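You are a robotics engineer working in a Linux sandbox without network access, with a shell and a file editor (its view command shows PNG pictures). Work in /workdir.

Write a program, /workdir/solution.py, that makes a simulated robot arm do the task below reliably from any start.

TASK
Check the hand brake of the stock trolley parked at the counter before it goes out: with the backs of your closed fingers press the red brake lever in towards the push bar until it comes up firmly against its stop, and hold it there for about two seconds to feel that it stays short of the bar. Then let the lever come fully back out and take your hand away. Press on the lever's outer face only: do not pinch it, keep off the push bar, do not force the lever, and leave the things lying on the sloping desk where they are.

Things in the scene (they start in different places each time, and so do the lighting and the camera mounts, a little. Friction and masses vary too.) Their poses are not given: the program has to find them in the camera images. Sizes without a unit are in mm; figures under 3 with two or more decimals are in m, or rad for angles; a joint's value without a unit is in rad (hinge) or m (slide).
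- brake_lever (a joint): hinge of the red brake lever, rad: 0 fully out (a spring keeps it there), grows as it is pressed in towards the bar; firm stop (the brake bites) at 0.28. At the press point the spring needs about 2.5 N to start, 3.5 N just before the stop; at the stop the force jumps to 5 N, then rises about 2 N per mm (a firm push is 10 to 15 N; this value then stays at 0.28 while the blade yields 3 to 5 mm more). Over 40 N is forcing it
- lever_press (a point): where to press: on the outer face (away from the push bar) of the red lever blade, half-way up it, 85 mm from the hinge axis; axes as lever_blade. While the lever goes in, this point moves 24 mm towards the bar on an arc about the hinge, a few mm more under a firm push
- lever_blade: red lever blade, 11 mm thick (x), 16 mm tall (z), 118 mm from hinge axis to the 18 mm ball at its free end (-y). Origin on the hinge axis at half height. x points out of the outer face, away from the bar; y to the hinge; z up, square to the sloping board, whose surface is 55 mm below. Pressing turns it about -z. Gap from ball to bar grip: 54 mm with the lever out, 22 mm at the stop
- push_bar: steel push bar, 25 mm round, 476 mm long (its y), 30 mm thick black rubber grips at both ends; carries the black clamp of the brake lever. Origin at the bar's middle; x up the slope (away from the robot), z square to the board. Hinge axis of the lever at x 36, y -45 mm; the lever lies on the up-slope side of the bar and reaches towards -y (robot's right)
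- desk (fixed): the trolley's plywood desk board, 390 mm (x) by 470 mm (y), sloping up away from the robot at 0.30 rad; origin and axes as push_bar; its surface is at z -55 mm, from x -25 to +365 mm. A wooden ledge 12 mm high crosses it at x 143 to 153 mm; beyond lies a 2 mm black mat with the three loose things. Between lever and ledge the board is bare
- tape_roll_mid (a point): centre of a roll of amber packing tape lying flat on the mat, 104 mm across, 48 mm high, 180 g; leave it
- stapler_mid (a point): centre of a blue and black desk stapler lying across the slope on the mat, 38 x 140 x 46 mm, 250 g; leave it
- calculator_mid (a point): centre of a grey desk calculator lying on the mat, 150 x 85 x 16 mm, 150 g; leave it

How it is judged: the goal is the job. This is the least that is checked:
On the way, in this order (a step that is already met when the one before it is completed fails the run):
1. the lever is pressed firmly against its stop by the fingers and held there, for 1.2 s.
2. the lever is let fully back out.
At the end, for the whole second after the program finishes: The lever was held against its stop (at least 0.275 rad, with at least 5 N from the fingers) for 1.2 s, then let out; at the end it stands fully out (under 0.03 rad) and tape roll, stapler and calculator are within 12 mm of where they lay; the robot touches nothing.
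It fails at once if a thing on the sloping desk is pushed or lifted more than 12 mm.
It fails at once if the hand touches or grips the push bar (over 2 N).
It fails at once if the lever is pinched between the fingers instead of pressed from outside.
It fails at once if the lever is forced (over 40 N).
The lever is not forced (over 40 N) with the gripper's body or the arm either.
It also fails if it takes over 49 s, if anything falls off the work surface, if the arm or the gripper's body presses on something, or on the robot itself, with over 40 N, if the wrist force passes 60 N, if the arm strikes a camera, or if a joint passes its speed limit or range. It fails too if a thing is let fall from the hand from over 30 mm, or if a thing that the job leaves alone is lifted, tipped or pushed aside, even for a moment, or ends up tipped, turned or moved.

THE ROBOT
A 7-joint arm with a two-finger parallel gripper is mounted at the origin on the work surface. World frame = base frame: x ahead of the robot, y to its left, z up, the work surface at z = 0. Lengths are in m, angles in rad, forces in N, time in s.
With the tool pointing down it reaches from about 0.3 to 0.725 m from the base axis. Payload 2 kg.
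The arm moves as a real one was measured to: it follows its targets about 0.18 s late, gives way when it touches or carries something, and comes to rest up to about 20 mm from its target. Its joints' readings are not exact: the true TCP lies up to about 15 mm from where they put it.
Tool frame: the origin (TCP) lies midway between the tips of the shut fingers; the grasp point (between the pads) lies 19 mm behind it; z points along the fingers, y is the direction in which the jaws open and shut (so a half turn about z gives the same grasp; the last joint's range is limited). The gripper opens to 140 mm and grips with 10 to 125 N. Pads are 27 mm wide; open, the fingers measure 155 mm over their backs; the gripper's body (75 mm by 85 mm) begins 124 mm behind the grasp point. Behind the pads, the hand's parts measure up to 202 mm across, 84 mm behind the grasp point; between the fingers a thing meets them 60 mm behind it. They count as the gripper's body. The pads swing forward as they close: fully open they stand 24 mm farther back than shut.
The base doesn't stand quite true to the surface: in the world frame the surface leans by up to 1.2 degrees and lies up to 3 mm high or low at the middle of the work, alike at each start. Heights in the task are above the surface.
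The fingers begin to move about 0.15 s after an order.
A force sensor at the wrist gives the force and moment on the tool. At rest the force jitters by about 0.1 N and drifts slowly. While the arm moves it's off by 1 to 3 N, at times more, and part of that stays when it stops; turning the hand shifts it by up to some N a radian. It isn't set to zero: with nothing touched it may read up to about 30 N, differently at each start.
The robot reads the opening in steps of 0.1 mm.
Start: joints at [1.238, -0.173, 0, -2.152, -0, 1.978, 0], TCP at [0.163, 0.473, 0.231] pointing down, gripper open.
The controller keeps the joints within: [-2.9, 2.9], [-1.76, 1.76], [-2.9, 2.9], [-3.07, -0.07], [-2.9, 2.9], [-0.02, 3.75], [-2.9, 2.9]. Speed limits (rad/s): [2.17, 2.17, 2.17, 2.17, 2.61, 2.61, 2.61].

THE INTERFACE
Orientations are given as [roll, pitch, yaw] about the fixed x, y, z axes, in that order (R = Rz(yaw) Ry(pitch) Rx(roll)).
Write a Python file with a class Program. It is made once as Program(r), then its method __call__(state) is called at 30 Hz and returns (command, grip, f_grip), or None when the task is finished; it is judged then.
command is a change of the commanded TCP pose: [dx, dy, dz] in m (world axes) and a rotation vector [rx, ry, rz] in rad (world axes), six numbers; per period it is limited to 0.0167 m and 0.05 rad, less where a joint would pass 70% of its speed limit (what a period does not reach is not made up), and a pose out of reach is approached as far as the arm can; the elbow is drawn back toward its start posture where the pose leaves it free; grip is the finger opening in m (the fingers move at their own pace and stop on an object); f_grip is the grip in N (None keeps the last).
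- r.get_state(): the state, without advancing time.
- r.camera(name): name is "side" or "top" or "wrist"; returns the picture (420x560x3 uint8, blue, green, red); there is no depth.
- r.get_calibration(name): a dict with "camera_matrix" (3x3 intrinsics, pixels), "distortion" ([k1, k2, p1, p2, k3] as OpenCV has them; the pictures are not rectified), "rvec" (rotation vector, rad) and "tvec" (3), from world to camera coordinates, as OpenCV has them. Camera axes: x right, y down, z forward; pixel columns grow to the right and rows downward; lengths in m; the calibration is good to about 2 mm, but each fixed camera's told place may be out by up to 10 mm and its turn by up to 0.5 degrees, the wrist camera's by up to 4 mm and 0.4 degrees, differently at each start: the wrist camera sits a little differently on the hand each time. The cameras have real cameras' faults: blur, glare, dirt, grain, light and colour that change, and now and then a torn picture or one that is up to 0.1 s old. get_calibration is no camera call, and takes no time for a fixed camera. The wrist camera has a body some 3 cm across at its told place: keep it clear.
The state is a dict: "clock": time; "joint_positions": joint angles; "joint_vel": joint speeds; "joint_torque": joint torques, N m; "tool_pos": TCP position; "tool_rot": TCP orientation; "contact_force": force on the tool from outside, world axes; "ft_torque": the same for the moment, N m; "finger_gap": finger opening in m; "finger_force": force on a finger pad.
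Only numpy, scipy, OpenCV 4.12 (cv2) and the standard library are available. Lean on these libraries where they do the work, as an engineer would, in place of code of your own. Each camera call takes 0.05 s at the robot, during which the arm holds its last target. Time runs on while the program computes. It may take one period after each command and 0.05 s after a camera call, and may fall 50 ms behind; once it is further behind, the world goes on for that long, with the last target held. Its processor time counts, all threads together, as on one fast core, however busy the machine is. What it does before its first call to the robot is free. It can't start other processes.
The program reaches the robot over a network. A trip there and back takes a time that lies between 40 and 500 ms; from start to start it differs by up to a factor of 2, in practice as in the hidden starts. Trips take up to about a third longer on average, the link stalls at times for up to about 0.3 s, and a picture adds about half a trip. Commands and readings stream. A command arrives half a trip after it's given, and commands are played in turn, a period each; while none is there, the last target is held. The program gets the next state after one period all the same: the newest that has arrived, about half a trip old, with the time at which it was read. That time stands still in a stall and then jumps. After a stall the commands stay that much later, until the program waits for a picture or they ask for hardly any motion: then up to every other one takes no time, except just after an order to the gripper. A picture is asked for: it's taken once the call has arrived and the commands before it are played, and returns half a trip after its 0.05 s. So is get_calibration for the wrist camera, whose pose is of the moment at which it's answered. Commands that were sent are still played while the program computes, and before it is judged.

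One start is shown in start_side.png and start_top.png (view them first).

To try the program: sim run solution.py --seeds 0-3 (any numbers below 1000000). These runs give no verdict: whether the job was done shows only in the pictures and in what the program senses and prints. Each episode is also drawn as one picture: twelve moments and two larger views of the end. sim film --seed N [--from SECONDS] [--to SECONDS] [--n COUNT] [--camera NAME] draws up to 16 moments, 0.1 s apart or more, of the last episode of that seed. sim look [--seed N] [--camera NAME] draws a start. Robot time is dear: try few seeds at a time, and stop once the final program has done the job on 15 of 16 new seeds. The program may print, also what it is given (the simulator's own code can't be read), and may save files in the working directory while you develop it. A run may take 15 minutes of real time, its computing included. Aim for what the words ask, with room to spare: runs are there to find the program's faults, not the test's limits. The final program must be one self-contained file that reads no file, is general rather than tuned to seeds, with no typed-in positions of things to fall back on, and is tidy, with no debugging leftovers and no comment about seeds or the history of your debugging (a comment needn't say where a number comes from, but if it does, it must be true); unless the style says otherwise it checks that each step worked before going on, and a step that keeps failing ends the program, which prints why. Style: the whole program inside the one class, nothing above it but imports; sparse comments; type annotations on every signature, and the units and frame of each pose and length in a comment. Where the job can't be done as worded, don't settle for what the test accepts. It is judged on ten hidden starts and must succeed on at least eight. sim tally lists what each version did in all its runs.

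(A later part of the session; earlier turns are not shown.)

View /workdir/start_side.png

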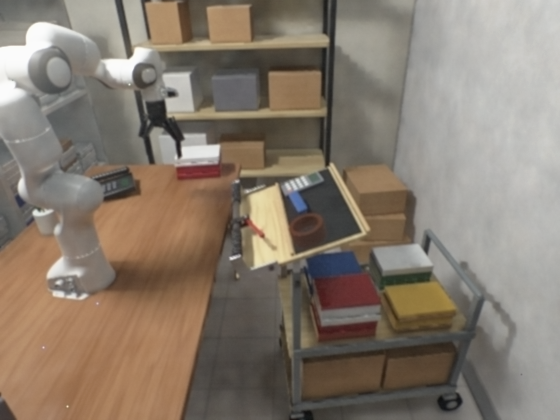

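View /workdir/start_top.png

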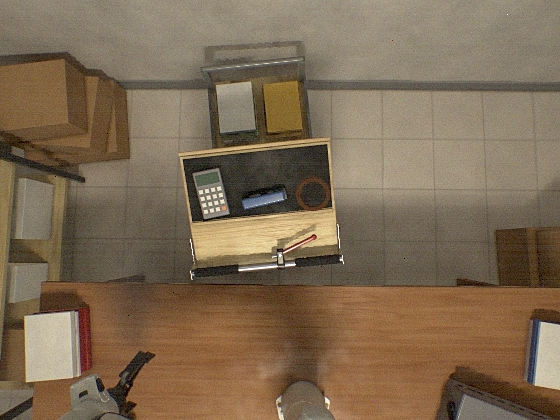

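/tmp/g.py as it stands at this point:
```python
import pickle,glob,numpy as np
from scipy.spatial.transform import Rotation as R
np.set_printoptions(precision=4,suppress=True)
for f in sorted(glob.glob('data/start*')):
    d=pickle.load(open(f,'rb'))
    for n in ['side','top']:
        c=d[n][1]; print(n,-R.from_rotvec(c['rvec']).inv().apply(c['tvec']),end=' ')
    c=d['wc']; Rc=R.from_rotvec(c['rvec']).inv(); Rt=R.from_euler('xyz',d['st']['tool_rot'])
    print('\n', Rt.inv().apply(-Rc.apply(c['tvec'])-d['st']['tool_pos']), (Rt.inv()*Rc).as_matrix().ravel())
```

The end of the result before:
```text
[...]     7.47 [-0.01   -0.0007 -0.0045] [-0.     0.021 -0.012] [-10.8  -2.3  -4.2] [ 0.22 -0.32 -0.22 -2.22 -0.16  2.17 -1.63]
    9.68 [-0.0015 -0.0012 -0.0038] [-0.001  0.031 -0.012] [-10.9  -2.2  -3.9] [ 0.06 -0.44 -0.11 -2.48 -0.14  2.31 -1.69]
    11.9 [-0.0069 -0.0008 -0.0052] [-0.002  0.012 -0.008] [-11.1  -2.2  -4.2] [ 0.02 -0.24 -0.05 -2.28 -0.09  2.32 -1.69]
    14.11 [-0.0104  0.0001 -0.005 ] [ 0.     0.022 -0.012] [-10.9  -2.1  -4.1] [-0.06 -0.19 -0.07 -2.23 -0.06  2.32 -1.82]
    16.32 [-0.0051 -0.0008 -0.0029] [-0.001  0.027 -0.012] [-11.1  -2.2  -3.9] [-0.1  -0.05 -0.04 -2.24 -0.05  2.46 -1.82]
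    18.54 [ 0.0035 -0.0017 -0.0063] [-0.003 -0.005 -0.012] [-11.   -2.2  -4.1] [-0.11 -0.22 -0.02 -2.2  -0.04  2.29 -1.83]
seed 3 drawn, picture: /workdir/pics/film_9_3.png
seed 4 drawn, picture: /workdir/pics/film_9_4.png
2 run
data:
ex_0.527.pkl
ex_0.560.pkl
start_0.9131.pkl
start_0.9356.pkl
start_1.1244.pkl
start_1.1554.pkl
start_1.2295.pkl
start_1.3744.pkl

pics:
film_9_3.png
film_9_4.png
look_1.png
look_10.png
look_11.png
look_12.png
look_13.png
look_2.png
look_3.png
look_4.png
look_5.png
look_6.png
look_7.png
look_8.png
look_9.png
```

```bash
cd /workdir; python3 -c "
import pickle,cv2,numpy as np,glob
rows=[]
for f in sorted(glob.glob('data/ex*')):
    log,pics,b=pickle.load(open(f,'rb'))
    rows+=[np.hstack([p[0] for p in pics[:3]]),np.hstack([p[0] for p in pics[3:]])]
cv2.imwrite('/tmp/a.png',np.vstack(rows))
"; python3 -c "import matplotlib; print('mpl')"
```

View /tmp/a.png

View /workdir/pics/film_9_3.png

```text
Traceback (most recent call last):
  File "<string>", line 1, in <module>
    import matplotlib; print('mpl')
    ^^^^^^^^^^^^^^^^^
ModuleNotFoundError: No module named 'matplotlib'
```

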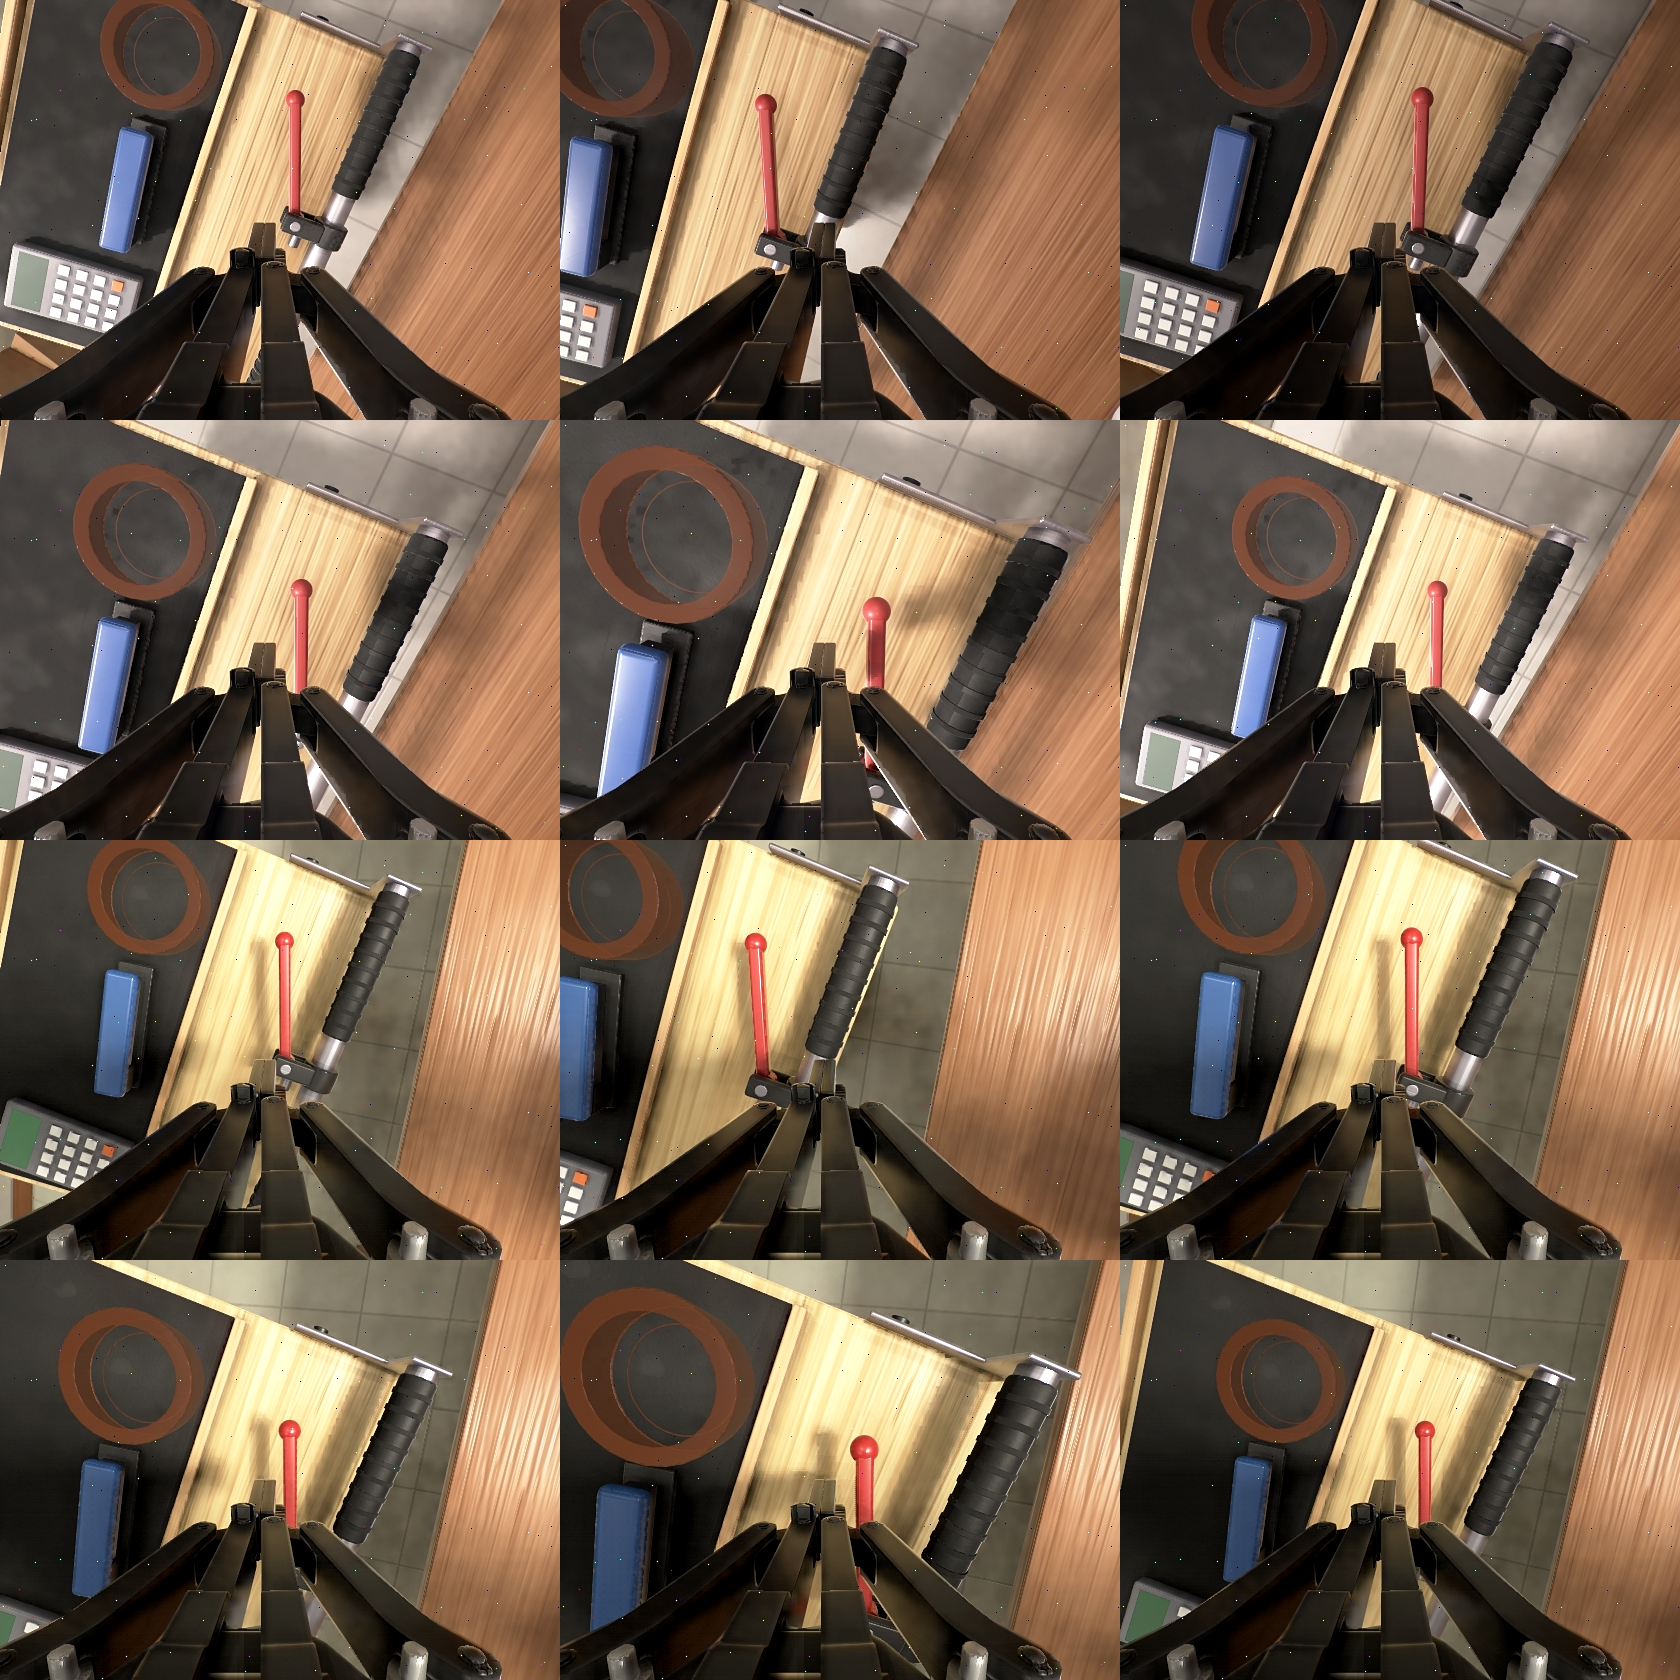

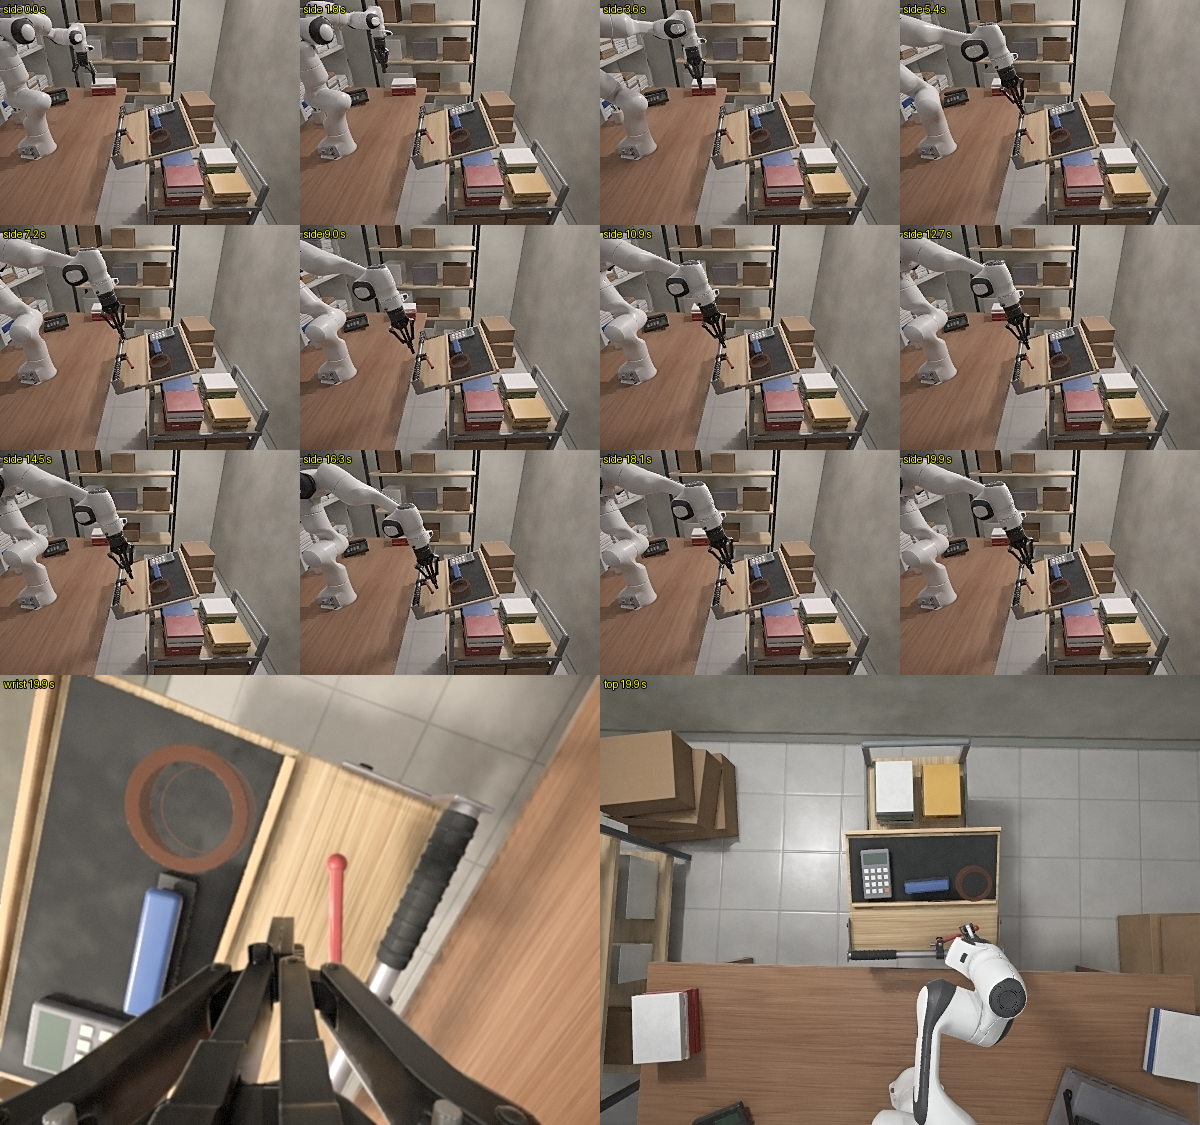

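```bash
cd /workdir; cat > solution.py <<'E'
from collections import deque
from typing import Any, Generator

import cv2
import numpy as np
from scipy import ndimage
from scipy.spatial.transform import Rotation


class Program:
    """Presses the trolley's brake lever to its stop, holds it, lets it out and withdraws.

    Units are m, rad, N and s. Frames: world (robot base); bar (origin at the push bar's middle,
    x up the slope, z square to the board); lever (origin on the hinge axis, x out of the outer
    face, ball at -y, z as the bar), which means the lever fully out unless an angle is given.
    """

    class Failure(Exception):
        """A step did not work."""

    Steps = Generator[np.ndarray, None, Any]  # yields one TCP command per period
    View = dict[str, np.ndarray]

    PERIOD = 1 / 30  # s
    TRIES = 3
    LAST_TRY = 27.0  # s on the clock after which another press would not fit in

    SLOPE = 0.30  # rad, board against the horizontal
    HINGE = np.array([0.036, -0.045, 0.0])  # m, bar frame
    MAT = (0.153, 0.353, 0.225, -0.050)  # m, bar frame: near x, far x, half width, z
    GRIP_RADIUS = 0.015  # m
    SPLAY = 0.364  # rad, lever fully out against the bar
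    STOP = 0.28  # rad of lever travel
    BALL = np.array([0.0, -0.118, 0.0])  # m, lever frame
    BALL_RADIUS = 0.009  # m
    BLADE_MID = np.array([0.0, -0.070, 0.0])  # m, lever frame: middle of the visible red part
    HEIGHTS = (0.0, 0.36)  # m, world z searched for the lever

    # Tool axes in the lever frame: fingers down, their backs to the blade, camera over the ball.
    HAND = Rotation.from_matrix([[0, 1, 0], [1, 0, 0], [0, 0, -1]])
    # TCP places, m, lever frame.
    LOOKOUTS = np.array([[-0.045, -0.045, 0.085], [0.060, -0.030, 0.075],
                         [0.030, -0.085, 0.055], [-0.015, -0.085, 0.075]])
    ABOVE = np.array([0.032, -0.085, 0.045])
    BESIDE = np.array([0.032, -0.085, -0.019])
    TOUCHING = np.array([0.013, -0.085, -0.019])
    AWAY = np.array([0.032, -0.060, 0.110])

    PUSH = 12.5  # N aimed for at the stop
    FIRM = 10.0  # N from which the hold counts
    TOO_HARD = 27.0  # N
    BUMP = 7.0  # N that mean a collision in free motion
    HOLD = 2.0  # s

    def __init__(self, r: Any) -> None:
        self.r = r
        self.state = r.get_state()
        self.forces: deque[np.ndarray] = deque([self.state["contact_force"]], maxlen=4)
        self.force_zero = self.state["contact_force"]  # N, world
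        self.goal, self.turn = self._tcp()  # wanted TCP position (m) and orientation, world
        self.trim = np.zeros(3)  # m, world: commanded less wanted position
        self.hinge = np.zeros(3)  # m, world: origin of the lever frame, once found
        self.axes = Rotation.identity()  # lever frame to world, once found

        self.wrist = r.get_calibration("wrist")
        place, turn = self._camera_pose(self.wrist)
        self.mount = (self.turn.inv().apply(place - self.goal), self.turn.inv() * turn)  # m, tool
        self.steps = self._job()

    def __call__(self, state: dict[str, Any]) -> tuple[np.ndarray, float, float] | None:
        self.state = state
        self.forces.append(state["contact_force"])
        command = next(self.steps, None)
        return None if command is None else (command, 0.0, 40.0)

    # The job

    def _job(self) -> Steps:
        try:
            self._find_trolley()
            yield from self._cross_over()
            for attempt in range(1, self.TRIES + 1):
                try:
                    yield from self._find_lever()
                    yield from self._test_brake()
                    return
                except self.Failure as why:
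                    if attempt == self.TRIES or self.state["clock"] > self.LAST_TRY:
                        raise
                    print(f"Trying again: {why}")
        except self.Failure as why:
            print(f"Gave up: {why}")

    def _cross_over(self) -> Steps:
        """Rises first, then crosses to the first lookout above the trolley's height."""
        lookout, turn = self._place(self.LOOKOUTS[0])
        high = lookout[2] + 0.04  # m, world z
        yield from self._move(np.r_[self.goal[:2], high], self.turn, 0.8)
        yield from self._move(np.r_[lookout[:2], high], turn, 2.8)

    def _find_lever(self) -> Steps:
        """Corrects the lever's place by triangulating its ball from the wrist camera."""
        rays = []
        for lookout in self.LOOKOUTS:
            yield from self._move(*self._place(lookout), 0.9)
            yield from self._rest(0.4)
            ray = self._ball_ray(self._in_world(self.BALL), 0.04)
            if ray is not None:
                rays.append(ray)
            if len(rays) >= 3:
                ball, miss = self._intersect(rays)
                if miss > 0.003 and len(rays) > 3:
                    fits = [self._intersect(rays[:i] + rays[i + 1:]) for i in range(len(rays))]
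                    ball, miss = min(fits, key=lambda fit: fit[1])
                if miss <= 0.003:
                    self.hinge = ball - self.axes.apply(self.BALL)
                    return
        raise self.Failure("the wrist camera could not place the lever's ball")

    def _test_brake(self) -> Steps:
        yield from self._reach(self.ABOVE, 0.7)
        self._zero_force()
        try:
            yield from self._reach(self.BESIDE, 1.6, self.BUMP)
            self._zero_force()
            verdict = yield from self._press()
        except self.Failure:
            yield from self._withdraw()
            raise
        yield from self._withdraw()
        if abs(self._seen_angle(0.0)) > 0.06:
            raise self.Failure("the lever did not come fully back out")
        print(verdict)

    def _press(self) -> Steps:
        """Follows the lever's arc to the stop, builds up the push and holds it; returns the finding."""
        radius = -self.TOUCHING[1]
        yield from self._move(*self._place(self.TOUCHING), 0.7, self.TOO_HARD)
        for angle in np.linspace(0.0, self.STOP, 45):
            self._check_force(self.TOO_HARD)
            yield self._aim(*self._place(self.TOUCHING, angle))

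        stop, turn = self._place(self.TOUCHING, self.STOP)
        inward = -(self.axes * Rotation.from_euler("z", -self.STOP)).apply([1.0, 0.0, 0.0])
        lead = 0.0  # m that the target lies beyond the stop
        began, firm_since, firm_at = self.state["clock"], None, stop
        while firm_since is None or self.state["clock"] - firm_since < self.HOLD - 0.3:
            self._check_force(self.TOO_HARD)
            push, tcp = -self._force() @ inward, self._tcp()[0]
            if (tcp - stop) @ inward > 0.016:
                raise self.Failure("the lever met no firm stop short of the bar")
            if firm_since is None and push >= self.FIRM:
                firm_since, firm_at = self.state["clock"], tcp
            elif push < self.FIRM - 2.0:
                firm_since = None
            if firm_since is None and self.state["clock"] - began > 10.0:
                raise self.Failure("no steady firm push could be built up")
            # Low gains, as the force answers up to a second late.
            lead += np.clip(0.0009 * (self.PUSH - push), -0.008, 0.008) * self.PERIOD
            astray = stop - tcp
            nudge = 0.5 * self.PERIOD * (astray - (astray @ inward) * inward)
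            yield self._aim(stop + lead * inward, turn, nudge)

        push, creep = -self._force() @ inward, (self._tcp()[0] - firm_at) @ inward
        angle = self._seen_angle(self.STOP + 0.004 / radius)
        if angle < self.STOP - 0.03:
            raise self.Failure(f"the push became firm at only {angle:.2f} rad of lever travel")
        gap = (self.HINGE[0] - self.BALL[1] * np.sin(self.SPLAY - angle)
               - self.BALL_RADIUS - self.GRIP_RADIUS)  # m, ball to grip
        sound = gap > 0.005 and creep < 0.005
        return (f"Brake {'good' if sound else 'FAULTY'}: held at {push:.1f} N, it gave "
                f"{creep * 1000:.1f} mm more and stood {gap * 1000:.0f} mm short of the bar")

    def _withdraw(self) -> Steps:
        """Eases the lever out, and only then lifts the hand."""
        depth = self.axes.inv().apply(self.goal - self.hinge)[2]  # m, lever z
        yield from self._reach(np.r_[self.BESIDE[:2], depth], 2.0)
        yield from self._move(*self._place(self.AWAY), 1.4)
        yield from self._rest(0.4)

    # Motion and force

    def _tcp(self) -> tuple[np.ndarray, Rotation]:
        """Measured TCP position (m) and orientation, world."""
        return np.array(self.state["tool_pos"]), Rotation.from_euler("xyz", self.state["tool_rot"])

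    def _in_world(self, point: np.ndarray, angle: float = 0.0) -> np.ndarray:
        """World position (m) of a point (m) that rides on the lever pressed in by angle (rad)."""
        return self.hinge + (self.axes * Rotation.from_euler("z", -angle)).apply(point)

    def _place(self, point: np.ndarray, angle: float = 0.0) -> tuple[np.ndarray, Rotation]:
        """World TCP pose for such a point, with the fingers' backs parallel to the blade."""
        return self._in_world(point, angle), self.axes * Rotation.from_euler("z", -angle) * self.HAND

    def _aim(self, goal: np.ndarray, turn: Rotation, nudge: np.ndarray | float = 0.0) -> np.ndarray:
        """Command for a new wanted pose; nudge (m, world) offsets the arm's resting error."""
        command = np.r_[goal - self.goal + nudge, (turn * self.turn.inv()).as_rotvec()]
        self.goal, self.turn, self.trim = goal, turn, self.trim + nudge
        return command

    def _move(self, goal: np.ndarray, turn: Rotation, seconds: float, limit: float = np.inf) -> Steps:
        """Smooth straight move to a world pose (m), failing on a force over limit (N)."""
        start, start_turn = self.goal, self.turn
        swing = (turn * start_turn.inv()).as_rotvec()
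        for t in np.linspace(0.0, 1.0, round(seconds / self.PERIOD) + 1)[1:]:
            self._check_force(limit)
            s = t * t * (3 - 2 * t)
            yield self._aim(start + s * (goal - start), Rotation.from_rotvec(s * swing) * start_turn)

    def _rest(self, seconds: float, limit: float = np.inf) -> Steps:
        yield from self._move(self.goal, self.turn, seconds, limit)

    def _settle(self, limit: float) -> Steps:
        """Waits until the readings show that the arm has played its commands and stands still."""
        yield from self._rest(0.3, limit)
        self.r.get_calibration("wrist")  # answered only once the queued commands are played
        yield from self._rest(0.1, limit)

    def _reach(self, point: np.ndarray, seconds: float, limit: float = np.inf) -> Steps:
        """Moves to a point (m, lever frame) and trims out the error that the arm rests with."""
        yield from self._move(*self._place(point), seconds, limit)
        for _ in range(2):
            yield from self._settle(limit)
            error = self.goal - self._tcp()[0]
            if np.linalg.norm(error) < 0.004:
                return
            for _ in range(8):
                self._check_force(limit)
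                yield self._aim(self.goal, self.turn, np.clip(error, -0.02, 0.02) / 8)
        yield from self._rest(0.3, limit)

    def _force(self) -> np.ndarray:
        """Smoothed outside force on the tool, N, world."""
        return np.mean(self.forces, axis=0) - self.force_zero

    def _zero_force(self) -> None:
        self.force_zero = np.mean(self.forces, axis=0)

    def _check_force(self, limit: float) -> None:
        force = np.linalg.norm(self._force())
        if force > limit:
            raise self.Failure(f"the hand met an unexpected force of {force:.0f} N")

    # Vision

    @staticmethod
    def _camera_pose(calibration: dict[str, np.ndarray]) -> tuple[np.ndarray, Rotation]:
        """Camera position (m) and orientation, world."""
        turn = Rotation.from_rotvec(calibration["rvec"]).inv()
        return -turn.apply(calibration["tvec"]), turn

    def _look(self, name: str) -> View:
        """Rectified maps of redness and log brightness, with the camera's world pose (m)."""
        picture = self.r.camera(name)
        self.state = self.r.get_state()
        if name == "wrist":
            calibration, (tcp, tool) = self.wrist, self._tcp()
            place, turn = tcp + tool.apply(self.mount[0]), tool * self.mount[1]
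            picture = cv2.medianBlur(picture, 3)
        else:
            calibration = self.r.get_calibration(name)
            place, turn = self._camera_pose(calibration)
        lens = calibration["camera_matrix"]
        picture = cv2.undistort(picture, lens, calibration["distortion"]).astype(np.float32)
        logs = np.log(cv2.GaussianBlur(picture, (0, 0), 1.0) + 8)
        return {"red": logs[..., 2] - logs[..., 1], "light": logs[..., 1], "place": place,
                "matrix": lens @ turn.inv().as_matrix()}

    @staticmethod
    def _project(view: View, points: np.ndarray) -> np.ndarray:
        """Pixels (column, row) of world points (m)."""
        image = (points - view["place"]) @ view["matrix"].T
        return image[..., :2] / image[..., 2:]

    @staticmethod
    def _directions(view: View, pixels: np.ndarray) -> np.ndarray:
        """World unit vectors from the camera through pixels (column, row)."""
        rays = np.insert(pixels, 2, 1.0, axis=-1) @ np.linalg.inv(view["matrix"]).T
        return rays / np.linalg.norm(rays, axis=-1, keepdims=True)

    @staticmethod
    def _sample(image: np.ndarray, pixels: np.ndarray) -> np.ndarray:
        return ndimage.map_coordinates(image, [pixels[..., 1], pixels[..., 0]], order=1, mode="nearest")

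    @staticmethod
    def _grid(*axes: np.ndarray) -> np.ndarray:
        return np.stack(np.meshgrid(*axes), axis=-1).reshape(-1, len(axes))

    @staticmethod
    def _intersect(rays: list[tuple[np.ndarray, np.ndarray]]) -> tuple[np.ndarray, float]:
        """World point (m) nearest to the rays (origin, unit vector), and the largest miss (m)."""
        across = np.array([np.eye(3) - np.outer(way, way) for _, way in rays])
        offsets = np.einsum("nij,nj->ni", across, [origin for origin, _ in rays])
        point = np.linalg.lstsq(across.reshape(-1, 3), offsets.ravel(), rcond=None)[0]
        return point, float(np.linalg.norm(across @ point - offsets, axis=1).max())

    def _bar_axes(self, yaw: float | np.ndarray) -> Rotation:
        return Rotation.from_euler("z", yaw) * Rotation.from_euler("y", -self.SLOPE)

    def _match(self, view: View, poses: np.ndarray) -> tuple[np.ndarray, float]:
        """Best of the poses (blade's middle in m, world, and the trolley's yaw) and its score.

        A pose scores up to 1 for a red ridge along the blade and 1 for a dark mat in a pale frame.
        """
        splay = Rotation.from_euler("z", self.SPLAY)
        anchor = self.HINGE + splay.apply(self.BLADE_MID)
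        axes = self._bar_axes(poses[:, 3]).as_matrix()

        def read(channel: str, points: np.ndarray) -> np.ndarray:  # points: m, bar frame
            world = poses[:, None, :3] + (points - anchor) @ axes.transpose(0, 2, 1)
            return self._sample(view[channel], self._project(view, world))

        blade = self.HINGE + splay.apply(np.linspace(0.2, 1.0, 8)[:, None] * self.BALL)
        aside = splay.apply([0.018, 0.0, 0.0])
        ridge = read("red", blade) - np.maximum(read("red", blade + aside), read("red", blade - aside))

        near, far, half, z = self.MAT
        xs, ys = np.linspace(near + 0.03, far - 0.03, 4), np.linspace(0.03 - half, half - 0.03, 8)
        edge = np.array([(x, y, z) for x in (near, far) for y in ys]
                        + [(x, y, z) for y in (-half, half) for x in xs])
        out = 0.006 * np.repeat([[-1, 0, 0], [1, 0, 0], [0, -1, 0], [0, 1, 0]], [8, 8, 4, 4], axis=0)
        step = read("light", edge + out) - read("light", edge - out)

        scores = np.tanh(ridge / 0.3).mean(axis=1) + np.tanh(step).mean(axis=1)
        return poses[scores.argmax()], float(scores.max())

    def _find_trolley(self) -> None:
        """Sets the lever frame from the fixed cameras, well enough to aim the wrist camera."""
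        for _ in range(self.TRIES):
            pose = self._trolley_pose(self._look("top"), self._look("side"))
            if pose is not None:
                self.axes = self._bar_axes(pose[3]) * Rotation.from_euler("z", self.SPLAY)
                self.hinge = pose[:3] - self.axes.apply(self.BLADE_MID)
                return
        raise self.Failure("the fixed cameras do not show the trolley's lever within reach")

    def _trolley_pose(self, top: View, side: View) -> np.ndarray | None:
        """Pose as _match has it: place and yaw from above, height from the side."""
        def at_height(ways: np.ndarray, z: float | np.ndarray) -> np.ndarray:  # m, world
            return top["place"] + ways * ((z - top["place"][2]) / ways[..., 2])[..., None]

        thin_red = cv2.morphologyEx(top["red"], cv2.MORPH_TOPHAT, np.ones((9, 9), np.uint8))
        rows, columns = np.nonzero(thin_red > 0.08)
        ways = self._directions(top, np.c_[columns, rows].astype(float))
        spots = at_height(ways, np.mean(self.HEIGHTS))
        reachable = (spots[:, 0] > 0.3) & (np.hypot(spots[:, 0], spots[:, 1]) < 0.75)
        ways = ways[reachable][np.argsort(-thin_red[rows, columns][reachable])[:400]]
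        if len(ways) == 0:
            return None
        guesses = self._grid(np.arange(len(ways)), np.linspace(*self.HEIGHTS, 5), np.linspace(-0.6, 0.6, 21))
        spots = at_height(ways[guesses[:, 0].astype(int)], guesses[:, 1])
        pose, _ = self._match(top, np.c_[spots, guesses[:, 2]])

        shifts = np.linspace(-0.012, 0.012, 9)  # m
        nearby = self._grid(shifts, shifts, np.linspace(-0.04, 0.04, 3), np.linspace(-0.06, 0.06, 13))
        pose, top_score = self._match(top, pose + nearby)

        # The two cameras may disagree on x, so the side view is given play there.
        guesses = self._grid(np.arange(*self.HEIGHTS, 0.004), np.linspace(-0.03, 0.03, 21))
        spots = at_height(pose[:3] - top["place"], guesses[:, 0]) + guesses[:, 1:] * [0.5, 0, 0] * 2
        seen, side_score = self._match(side, np.c_[spots, np.full(len(spots), pose[3])])
        if min(top_score, side_score) < 0.5:
            return None
        return np.r_[at_height(pose[:3] - top["place"], seen[2]), pose[3]]

    def _ball_ray(self, expected: np.ndarray, play: float) -> tuple[np.ndarray, np.ndarray] | None:
        """World ray from the wrist camera to the red ball, sought within play (m) of expected (m)."""
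        view = self._look("wrist")
        scale = self.wrist["camera_matrix"][0, 0] / np.linalg.norm(expected - view["place"])  # px/m
        turns = np.linspace(0, 2 * np.pi, 24, endpoint=False)
        ring = np.c_[np.cos(turns), np.sin(turns)]
        centre, radius = self._project(view, expected), self.BALL_RADIUS * scale
        for span, pitch, sizes in ((play * scale, 1.5, 3), (2.0, 0.25, 7)):
            shifts = np.arange(-span, span + pitch, pitch)
            circles = np.r_[centre, radius] + self._grid(shifts, shifts, np.linspace(-0.1, 0.1, sizes) * radius)
            inner, outer = (self._sample(view["red"], circles[:, None, :2] + (circles[:, 2:, None] + d) * ring)
                            for d in (-2.0, 2.0))
            scores = np.tanh((inner - outer) / 0.4).mean(axis=1)
            centre, radius = circles[scores.argmax(), :2], circles[scores.argmax(), 2]
        return (view["place"], self._directions(view, centre)) if scores.max() > 0.25 else None

    def _seen_angle(self, expected: float) -> float:
        """Lever angle (rad) from where the wrist camera sees the ball."""
        for _ in range(self.TRIES):
            ray = self._ball_ray(self._in_world(self.BALL, expected), 0.04)
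            if ray is not None:
                origin, way = self.axes.inv().apply([ray[0] - self.hinge, ray[1]])
                ball = origin - way * origin[2] / way[2]  # m, lever frame
                return float(np.arctan2(-ball[0], -ball[1]))
        raise self.Failure("the wrist camera lost sight of the lever's ball")
E
cat > /tmp/t.py <<'E'
import sys; sys.path.insert(0,'/workdir')
import pickle,glob,numpy as np,cv2,time
from solution import Program
np.set_printoptions(precision=4,suppress=True)
class Fake:
    def __init__(s,d): s.d=d
    def get_state(s): return s.d['st']
    def get_calibration(s,n): return s.d['wc'] if n=='wrist' else s.d[n][1]
    def camera(s,n): return s.d[n][0]
class P(Program):
    def _match(s,v,p):
        o=super()._match(v,p); print('  ',o[0],round(o[1],2),end=''); s.last.append((v,o[0])); return o
rows=[]
for f in sorted(glob.glob('data/start*')):
    d=pickle.load(open(f,'rb')); p=P(Fake(d)); p.last=[]; t=time.time(); p._find_trolley(); print('\n',p._in_world(p.BALL),time.time()-t)
    col=[]
    for (v,pose),n in zip(p.last[-2:],('top','side')):
        im=cv2.undistort(d[n][0],d[n][1]['camera_matrix'],d[n][1]['distortion']); c=p._project(v,pose[:3]+[.1,.08,0]).astype(int)
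        im=cv2.resize(im[c[1]-90:c[1]+90,c[0]-90:c[0]+90],None,fx=3,fy=3,interpolation=cv2.INTER_CUBIC)
        from scipy.spatial.transform import Rotation as R
        sp=R.from_euler('z',p.SPLAY); a=p.HINGE+sp.apply(p.BLADE_MID); n_,f_,h,z=p.MAT
        pts=np.array([[n_,-h,z],[n_,h,z],[f_,h,z],[f_,-h,z],p.HINGE,p.HINGE+sp.apply(p.BALL)])
        for q in p._project(v,pose[:3]+p._bar_axes(pose[3]).apply(pts-a)): cv2.circle(im,tuple(((q-c+90.5)*3).astype(int)),3,(0,255,0),-1)
        col.append(im)
    rows.append(np.vstack(col))
cv2.imwrite('/tmp/a.png',np.vstack([np.hstack(rows[:3]),np.hstack(rows[3:6])]))
for f in sorted(glob.glob('data/ex*')):
    log,pics,b=pickle.load(open(f,'rb')); fk=Fake({'wc':pics[0][1],'st':pics[0][3]}); p=Program(fk)
    ball=b[:3]+(p._bar_axes(b[3])*R.from_euler('z',.364)).apply([0,-.05,0]); rays=[]
    for im,c,st,st2 in pics:
        fk.d['st']=st; fk.d['wrist']=(im,c); t=time.time(); rays.append(p._ball_ray(ball,.04)); print(rays[-1][0]-p._camera_pose(c)[0],time.time()-t)
    print(ball,p._intersect(rays),p._intersect(rays[:3]),p._intersect(rays[1:4]),p._intersect(rays[2:5]))
E
python3 /tmp/t.py
```

View /tmp/a.png

```text
   [ 0.5511 -0.1121  0.18   -0.06  ] 1.52   [ 0.5511 -0.1121  0.18   -0.06  ] 1.52   [ 0.5573 -0.1107  0.192  -0.06  ] 1.32
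 [ 0.5649 -0.1564  0.1971] 0.34926939010620117
   [ 0.5198 -0.1157  0.18   -0.24  ] 1.68   [ 0.5198 -0.1187  0.18   -0.23  ] 1.7   [ 0.5165 -0.1205  0.168  -0.23  ] 1.26
 [ 0.5252 -0.1679  0.1731] 0.28700685501098633
   [ 0.5307 -0.1292  0.18    0.06  ] 1.6   [ 0.5277 -0.1262  0.18    0.04  ] 1.62   [ 0.5337 -0.1267  0.176   0.04  ] 1.25
 [ 0.5458 -0.1709  0.1811] 0.26980137825012207
   [ 0.5635 -0.0144  0.18   -0.12  ] 1.48   [ 0.5635 -0.0144  0.18   -0.13  ] 1.49   [ 0.5605 -0.0147  0.176  -0.13  ] 0.67
 [ 0.5739 -0.0613  0.1811] 0.271852970123291
   [ 0.5599 -0.0781  0.18   -0.24  ] 1.38   [ 0.5599 -0.0811  0.18   -0.23  ] 1.39   [ 0.5598 -0.0807  0.184  -0.23  ] 1.33
 [ 0.5655 -0.1281  0.1891] 0.2701876163482666
   [0.5755 0.052  0.18   0.24  ] 1.63   [0.5785 0.049  0.18   0.26  ] 1.64   [0.5909 0.049  0.172  0.26  ] 0.98
 [0.6062 0.0099 0.1771] 0.2767300605773926
[-0.  0. -0.] 0.022218704223632812
[ 0.0001 -0.     -0.0001] 0.02544116973876953
[ 0. -0. -0.] 0.02805304527282715
[-0. -0. -0.] 0.02805805206298828
[-0.  0. -0.] 0.04316520690917969
[ 0.  0. -0.] 0.02551412582397461
[ 0.5477 -0.171   0.1903] (array([ 0.5498, -0.1734,  0.1934]), 0.0013535476201956657) (array([ 0.5511, -0.173 ,  0.1912]), 0.0011124084321240074) (array([ 0.5504, -0.173 ,  0.1914]), 0.0010862976854062836) (array([ 0.5497, -0.1733,  0.1938]), 0.0008773250289955675)
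[-0.  0. -0.] 0.022046804428100586
[ 0.  0. -0.] 0.02550029754638672
[ 0. -0. -0.] 0.02832937240600586
[ 0.  0. -0.] 0.02819538116455078
[0. 0. 0.] 0.0428617000579834
[ 0.  0. -0.] 0.025084495544433594
[ 0.5666 -0.1299  0.1933] (array([ 0.5755, -0.1361,  0.202 ]), 0.0032012466857370336) (array([ 0.5766, -0.1355,  0.2016]), 0.0025790125577528824) (array([ 0.5763, -0.1355,  0.2   ]), 0.0024203019779587653) (array([ 0.5748, -0.1363,  0.2041]), 0.0012973442603012564)
```

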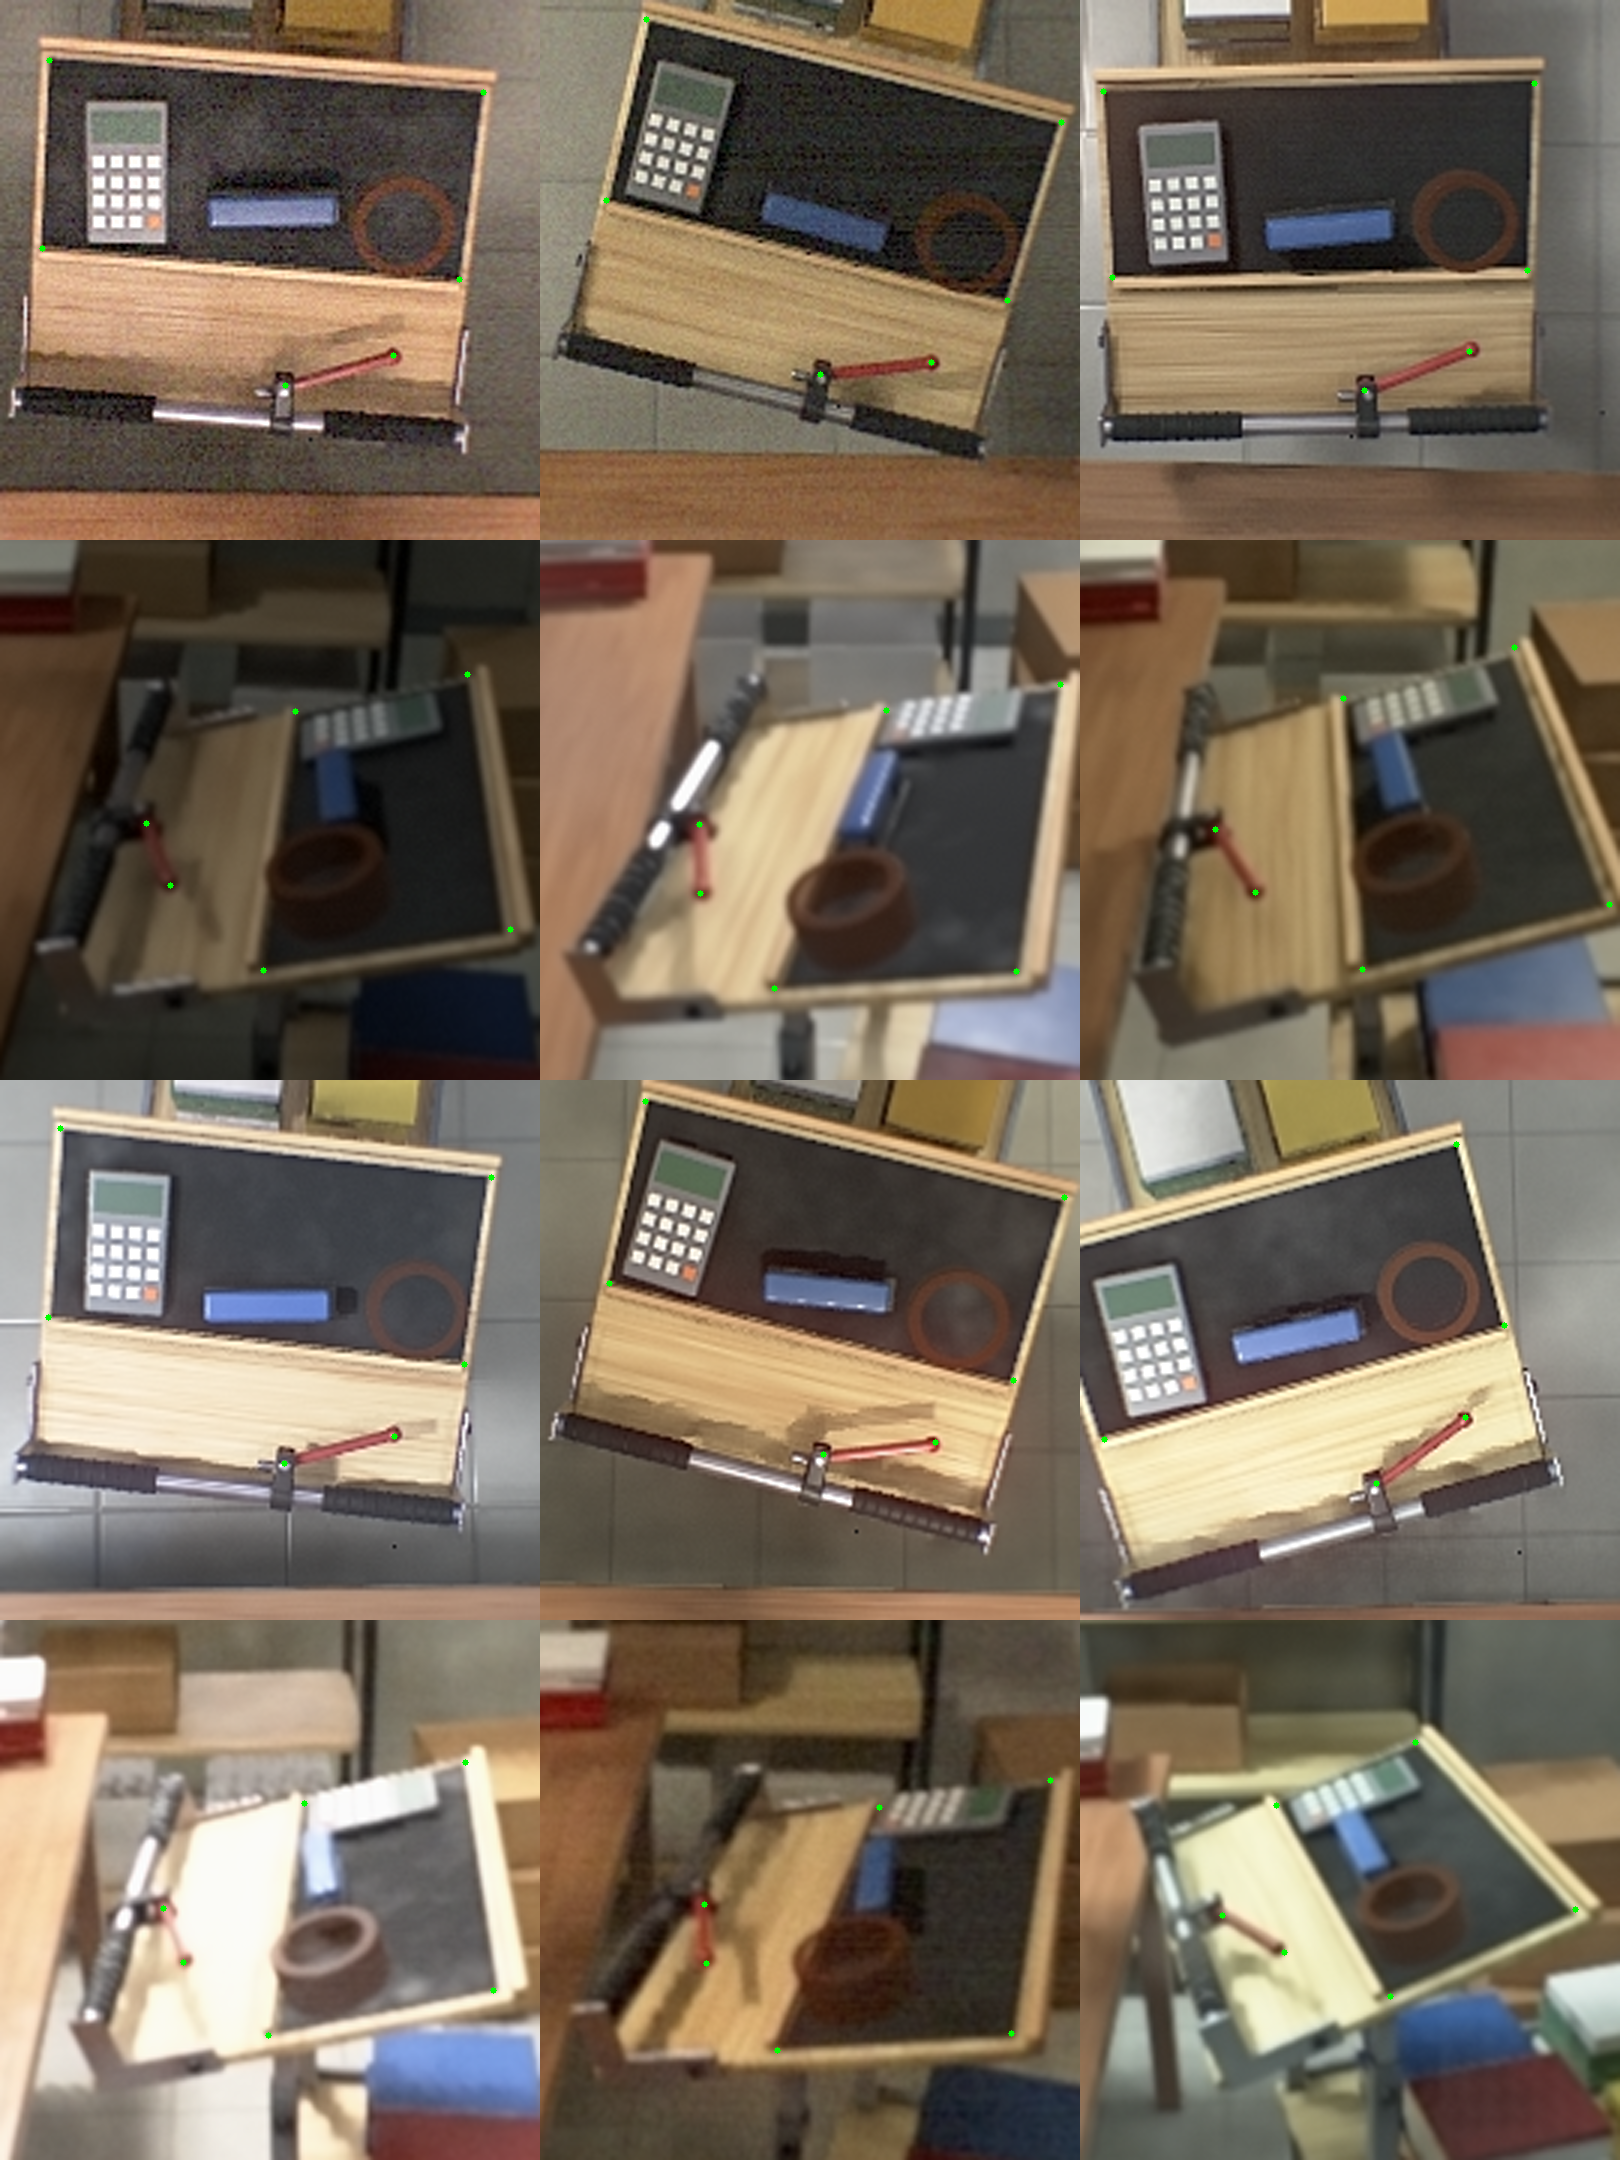

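```bash
cd /workdir; sed -i 's/guesses\[:, 1:\] \* \[0.5, 0, 0\] \* 2/guesses[:, 1:] * [1, 0, 0]/; s/if min(top_score, side_score) < 0.5:/if top_score < 0.7 or side_score < 0.35:/; s/miss > 0.003/miss > 0.005/; s/miss <= 0.003/miss <= 0.005/' solution.py
cat > wrap.txt <<'E'


import pickle
Base = Program
class Program(Base):
    def __init__(s, r):
        s.log=[]; s.pics=[]; cam=r.camera
        class Rr:
            get_state=staticmethod(r.get_state); get_calibration=staticmethod(r.get_calibration)
            def camera(_,n):
                im=cam(n); s.pics.append((n,im,r.get_state())); return im
        np.set_printoptions(precision=4,suppress=True)
        super().__init__(Rr())
    def _intersect(s,rays):
        o=Base._intersect(rays); print('tri',round(s.state['clock'],1),o[0]-s._in_world(s.BALL),round(o[1],4)); return o
    def _seen_angle(s,e):
        a=super()._seen_angle(e); print('angle',round(s.state['clock'],1),round(a,3)); return a
    def __call__(s,st):
        o=super().__call__(st)
        s.log.append((st,s.goal.copy(),s.trim.copy(),s._force(),s.turn.as_rotvec()))
        if o is None:
            n='data/run_%.4f.pkl'%s.hinge[0]; print(n)
            pickle.dump((s.log,s.pics,s.hinge,s.axes.as_rotvec()),open(n,'wb'))
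        return o
E
cat > /tmp/l.py <<'E'
import pickle,sys,numpy as np
from scipy.spatial.transform import Rotation as R
np.set_printoptions(precision=1,suppress=True,floatmode='fixed',linewidth=200)
log,pics,h,ax=pickle.load(open(sys.argv[1],'rb')); A=R.from_rotvec(ax).inv()
for st,g,tr,f,tu in log[::int(sys.argv[3]) if len(sys.argv)>3 else 9]:
    if st['clock']>float(sys.argv[2]): print('%.2f'%st['clock'],'tcp',A.apply(st['tool_pos']-h)*1e3,'goal',A.apply(g-h)*1e3,'trim',A.apply(tr)*1e3,'F',A.apply(f),'rot',A.apply((R.from_euler('xyz',st['tool_rot'])*R.from_rotvec(tu).inv()).as_rotvec())*57.3)
E
cat solution.py wrap.txt > dev.py; sim run dev.py --seeds 4-5
```

```text
seed 4: ran (31.07 s, 0.33 s of it while the program computed)
  peaks (forces smoothed over 0.04 s; joint_speed as a share of its limit): {'wrist_N': 16.2, 'joint_speed': 0.31}
  printed:
    tri 8.6 [ 0.0104 -0.0077  0.014 ] 0.0016
    angle 24.0 0.359
    angle 29.7 0.008
    Brake good: held at 11.0 N, it gave 0.5 mm more and stood 13 mm short of the bar
    data/run_0.5619.pkl
seed 5: ran (30.1 s, 0.38 s of it while the program computed)
  peaks (forces smoothed over 0.04 s; joint_speed as a share of its limit): {'wrist_N': 14.12, 'joint_speed': 0.31}
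  printed:
    tri 8.4 [ 0.0089 -0.0105  0.0076] 0.0011
    angle 23.1 0.345
    angle 28.7 0.004
    Brake good: held at 10.9 N, it gave 0.5 mm more and stood 14 mm short of the bar
    data/run_0.5574.pkl
seed 4 drawn, picture: /workdir/pics/film_11_4.png
seed 5 drawn, picture: /workdir/pics/film_11_5.png
2 run
```

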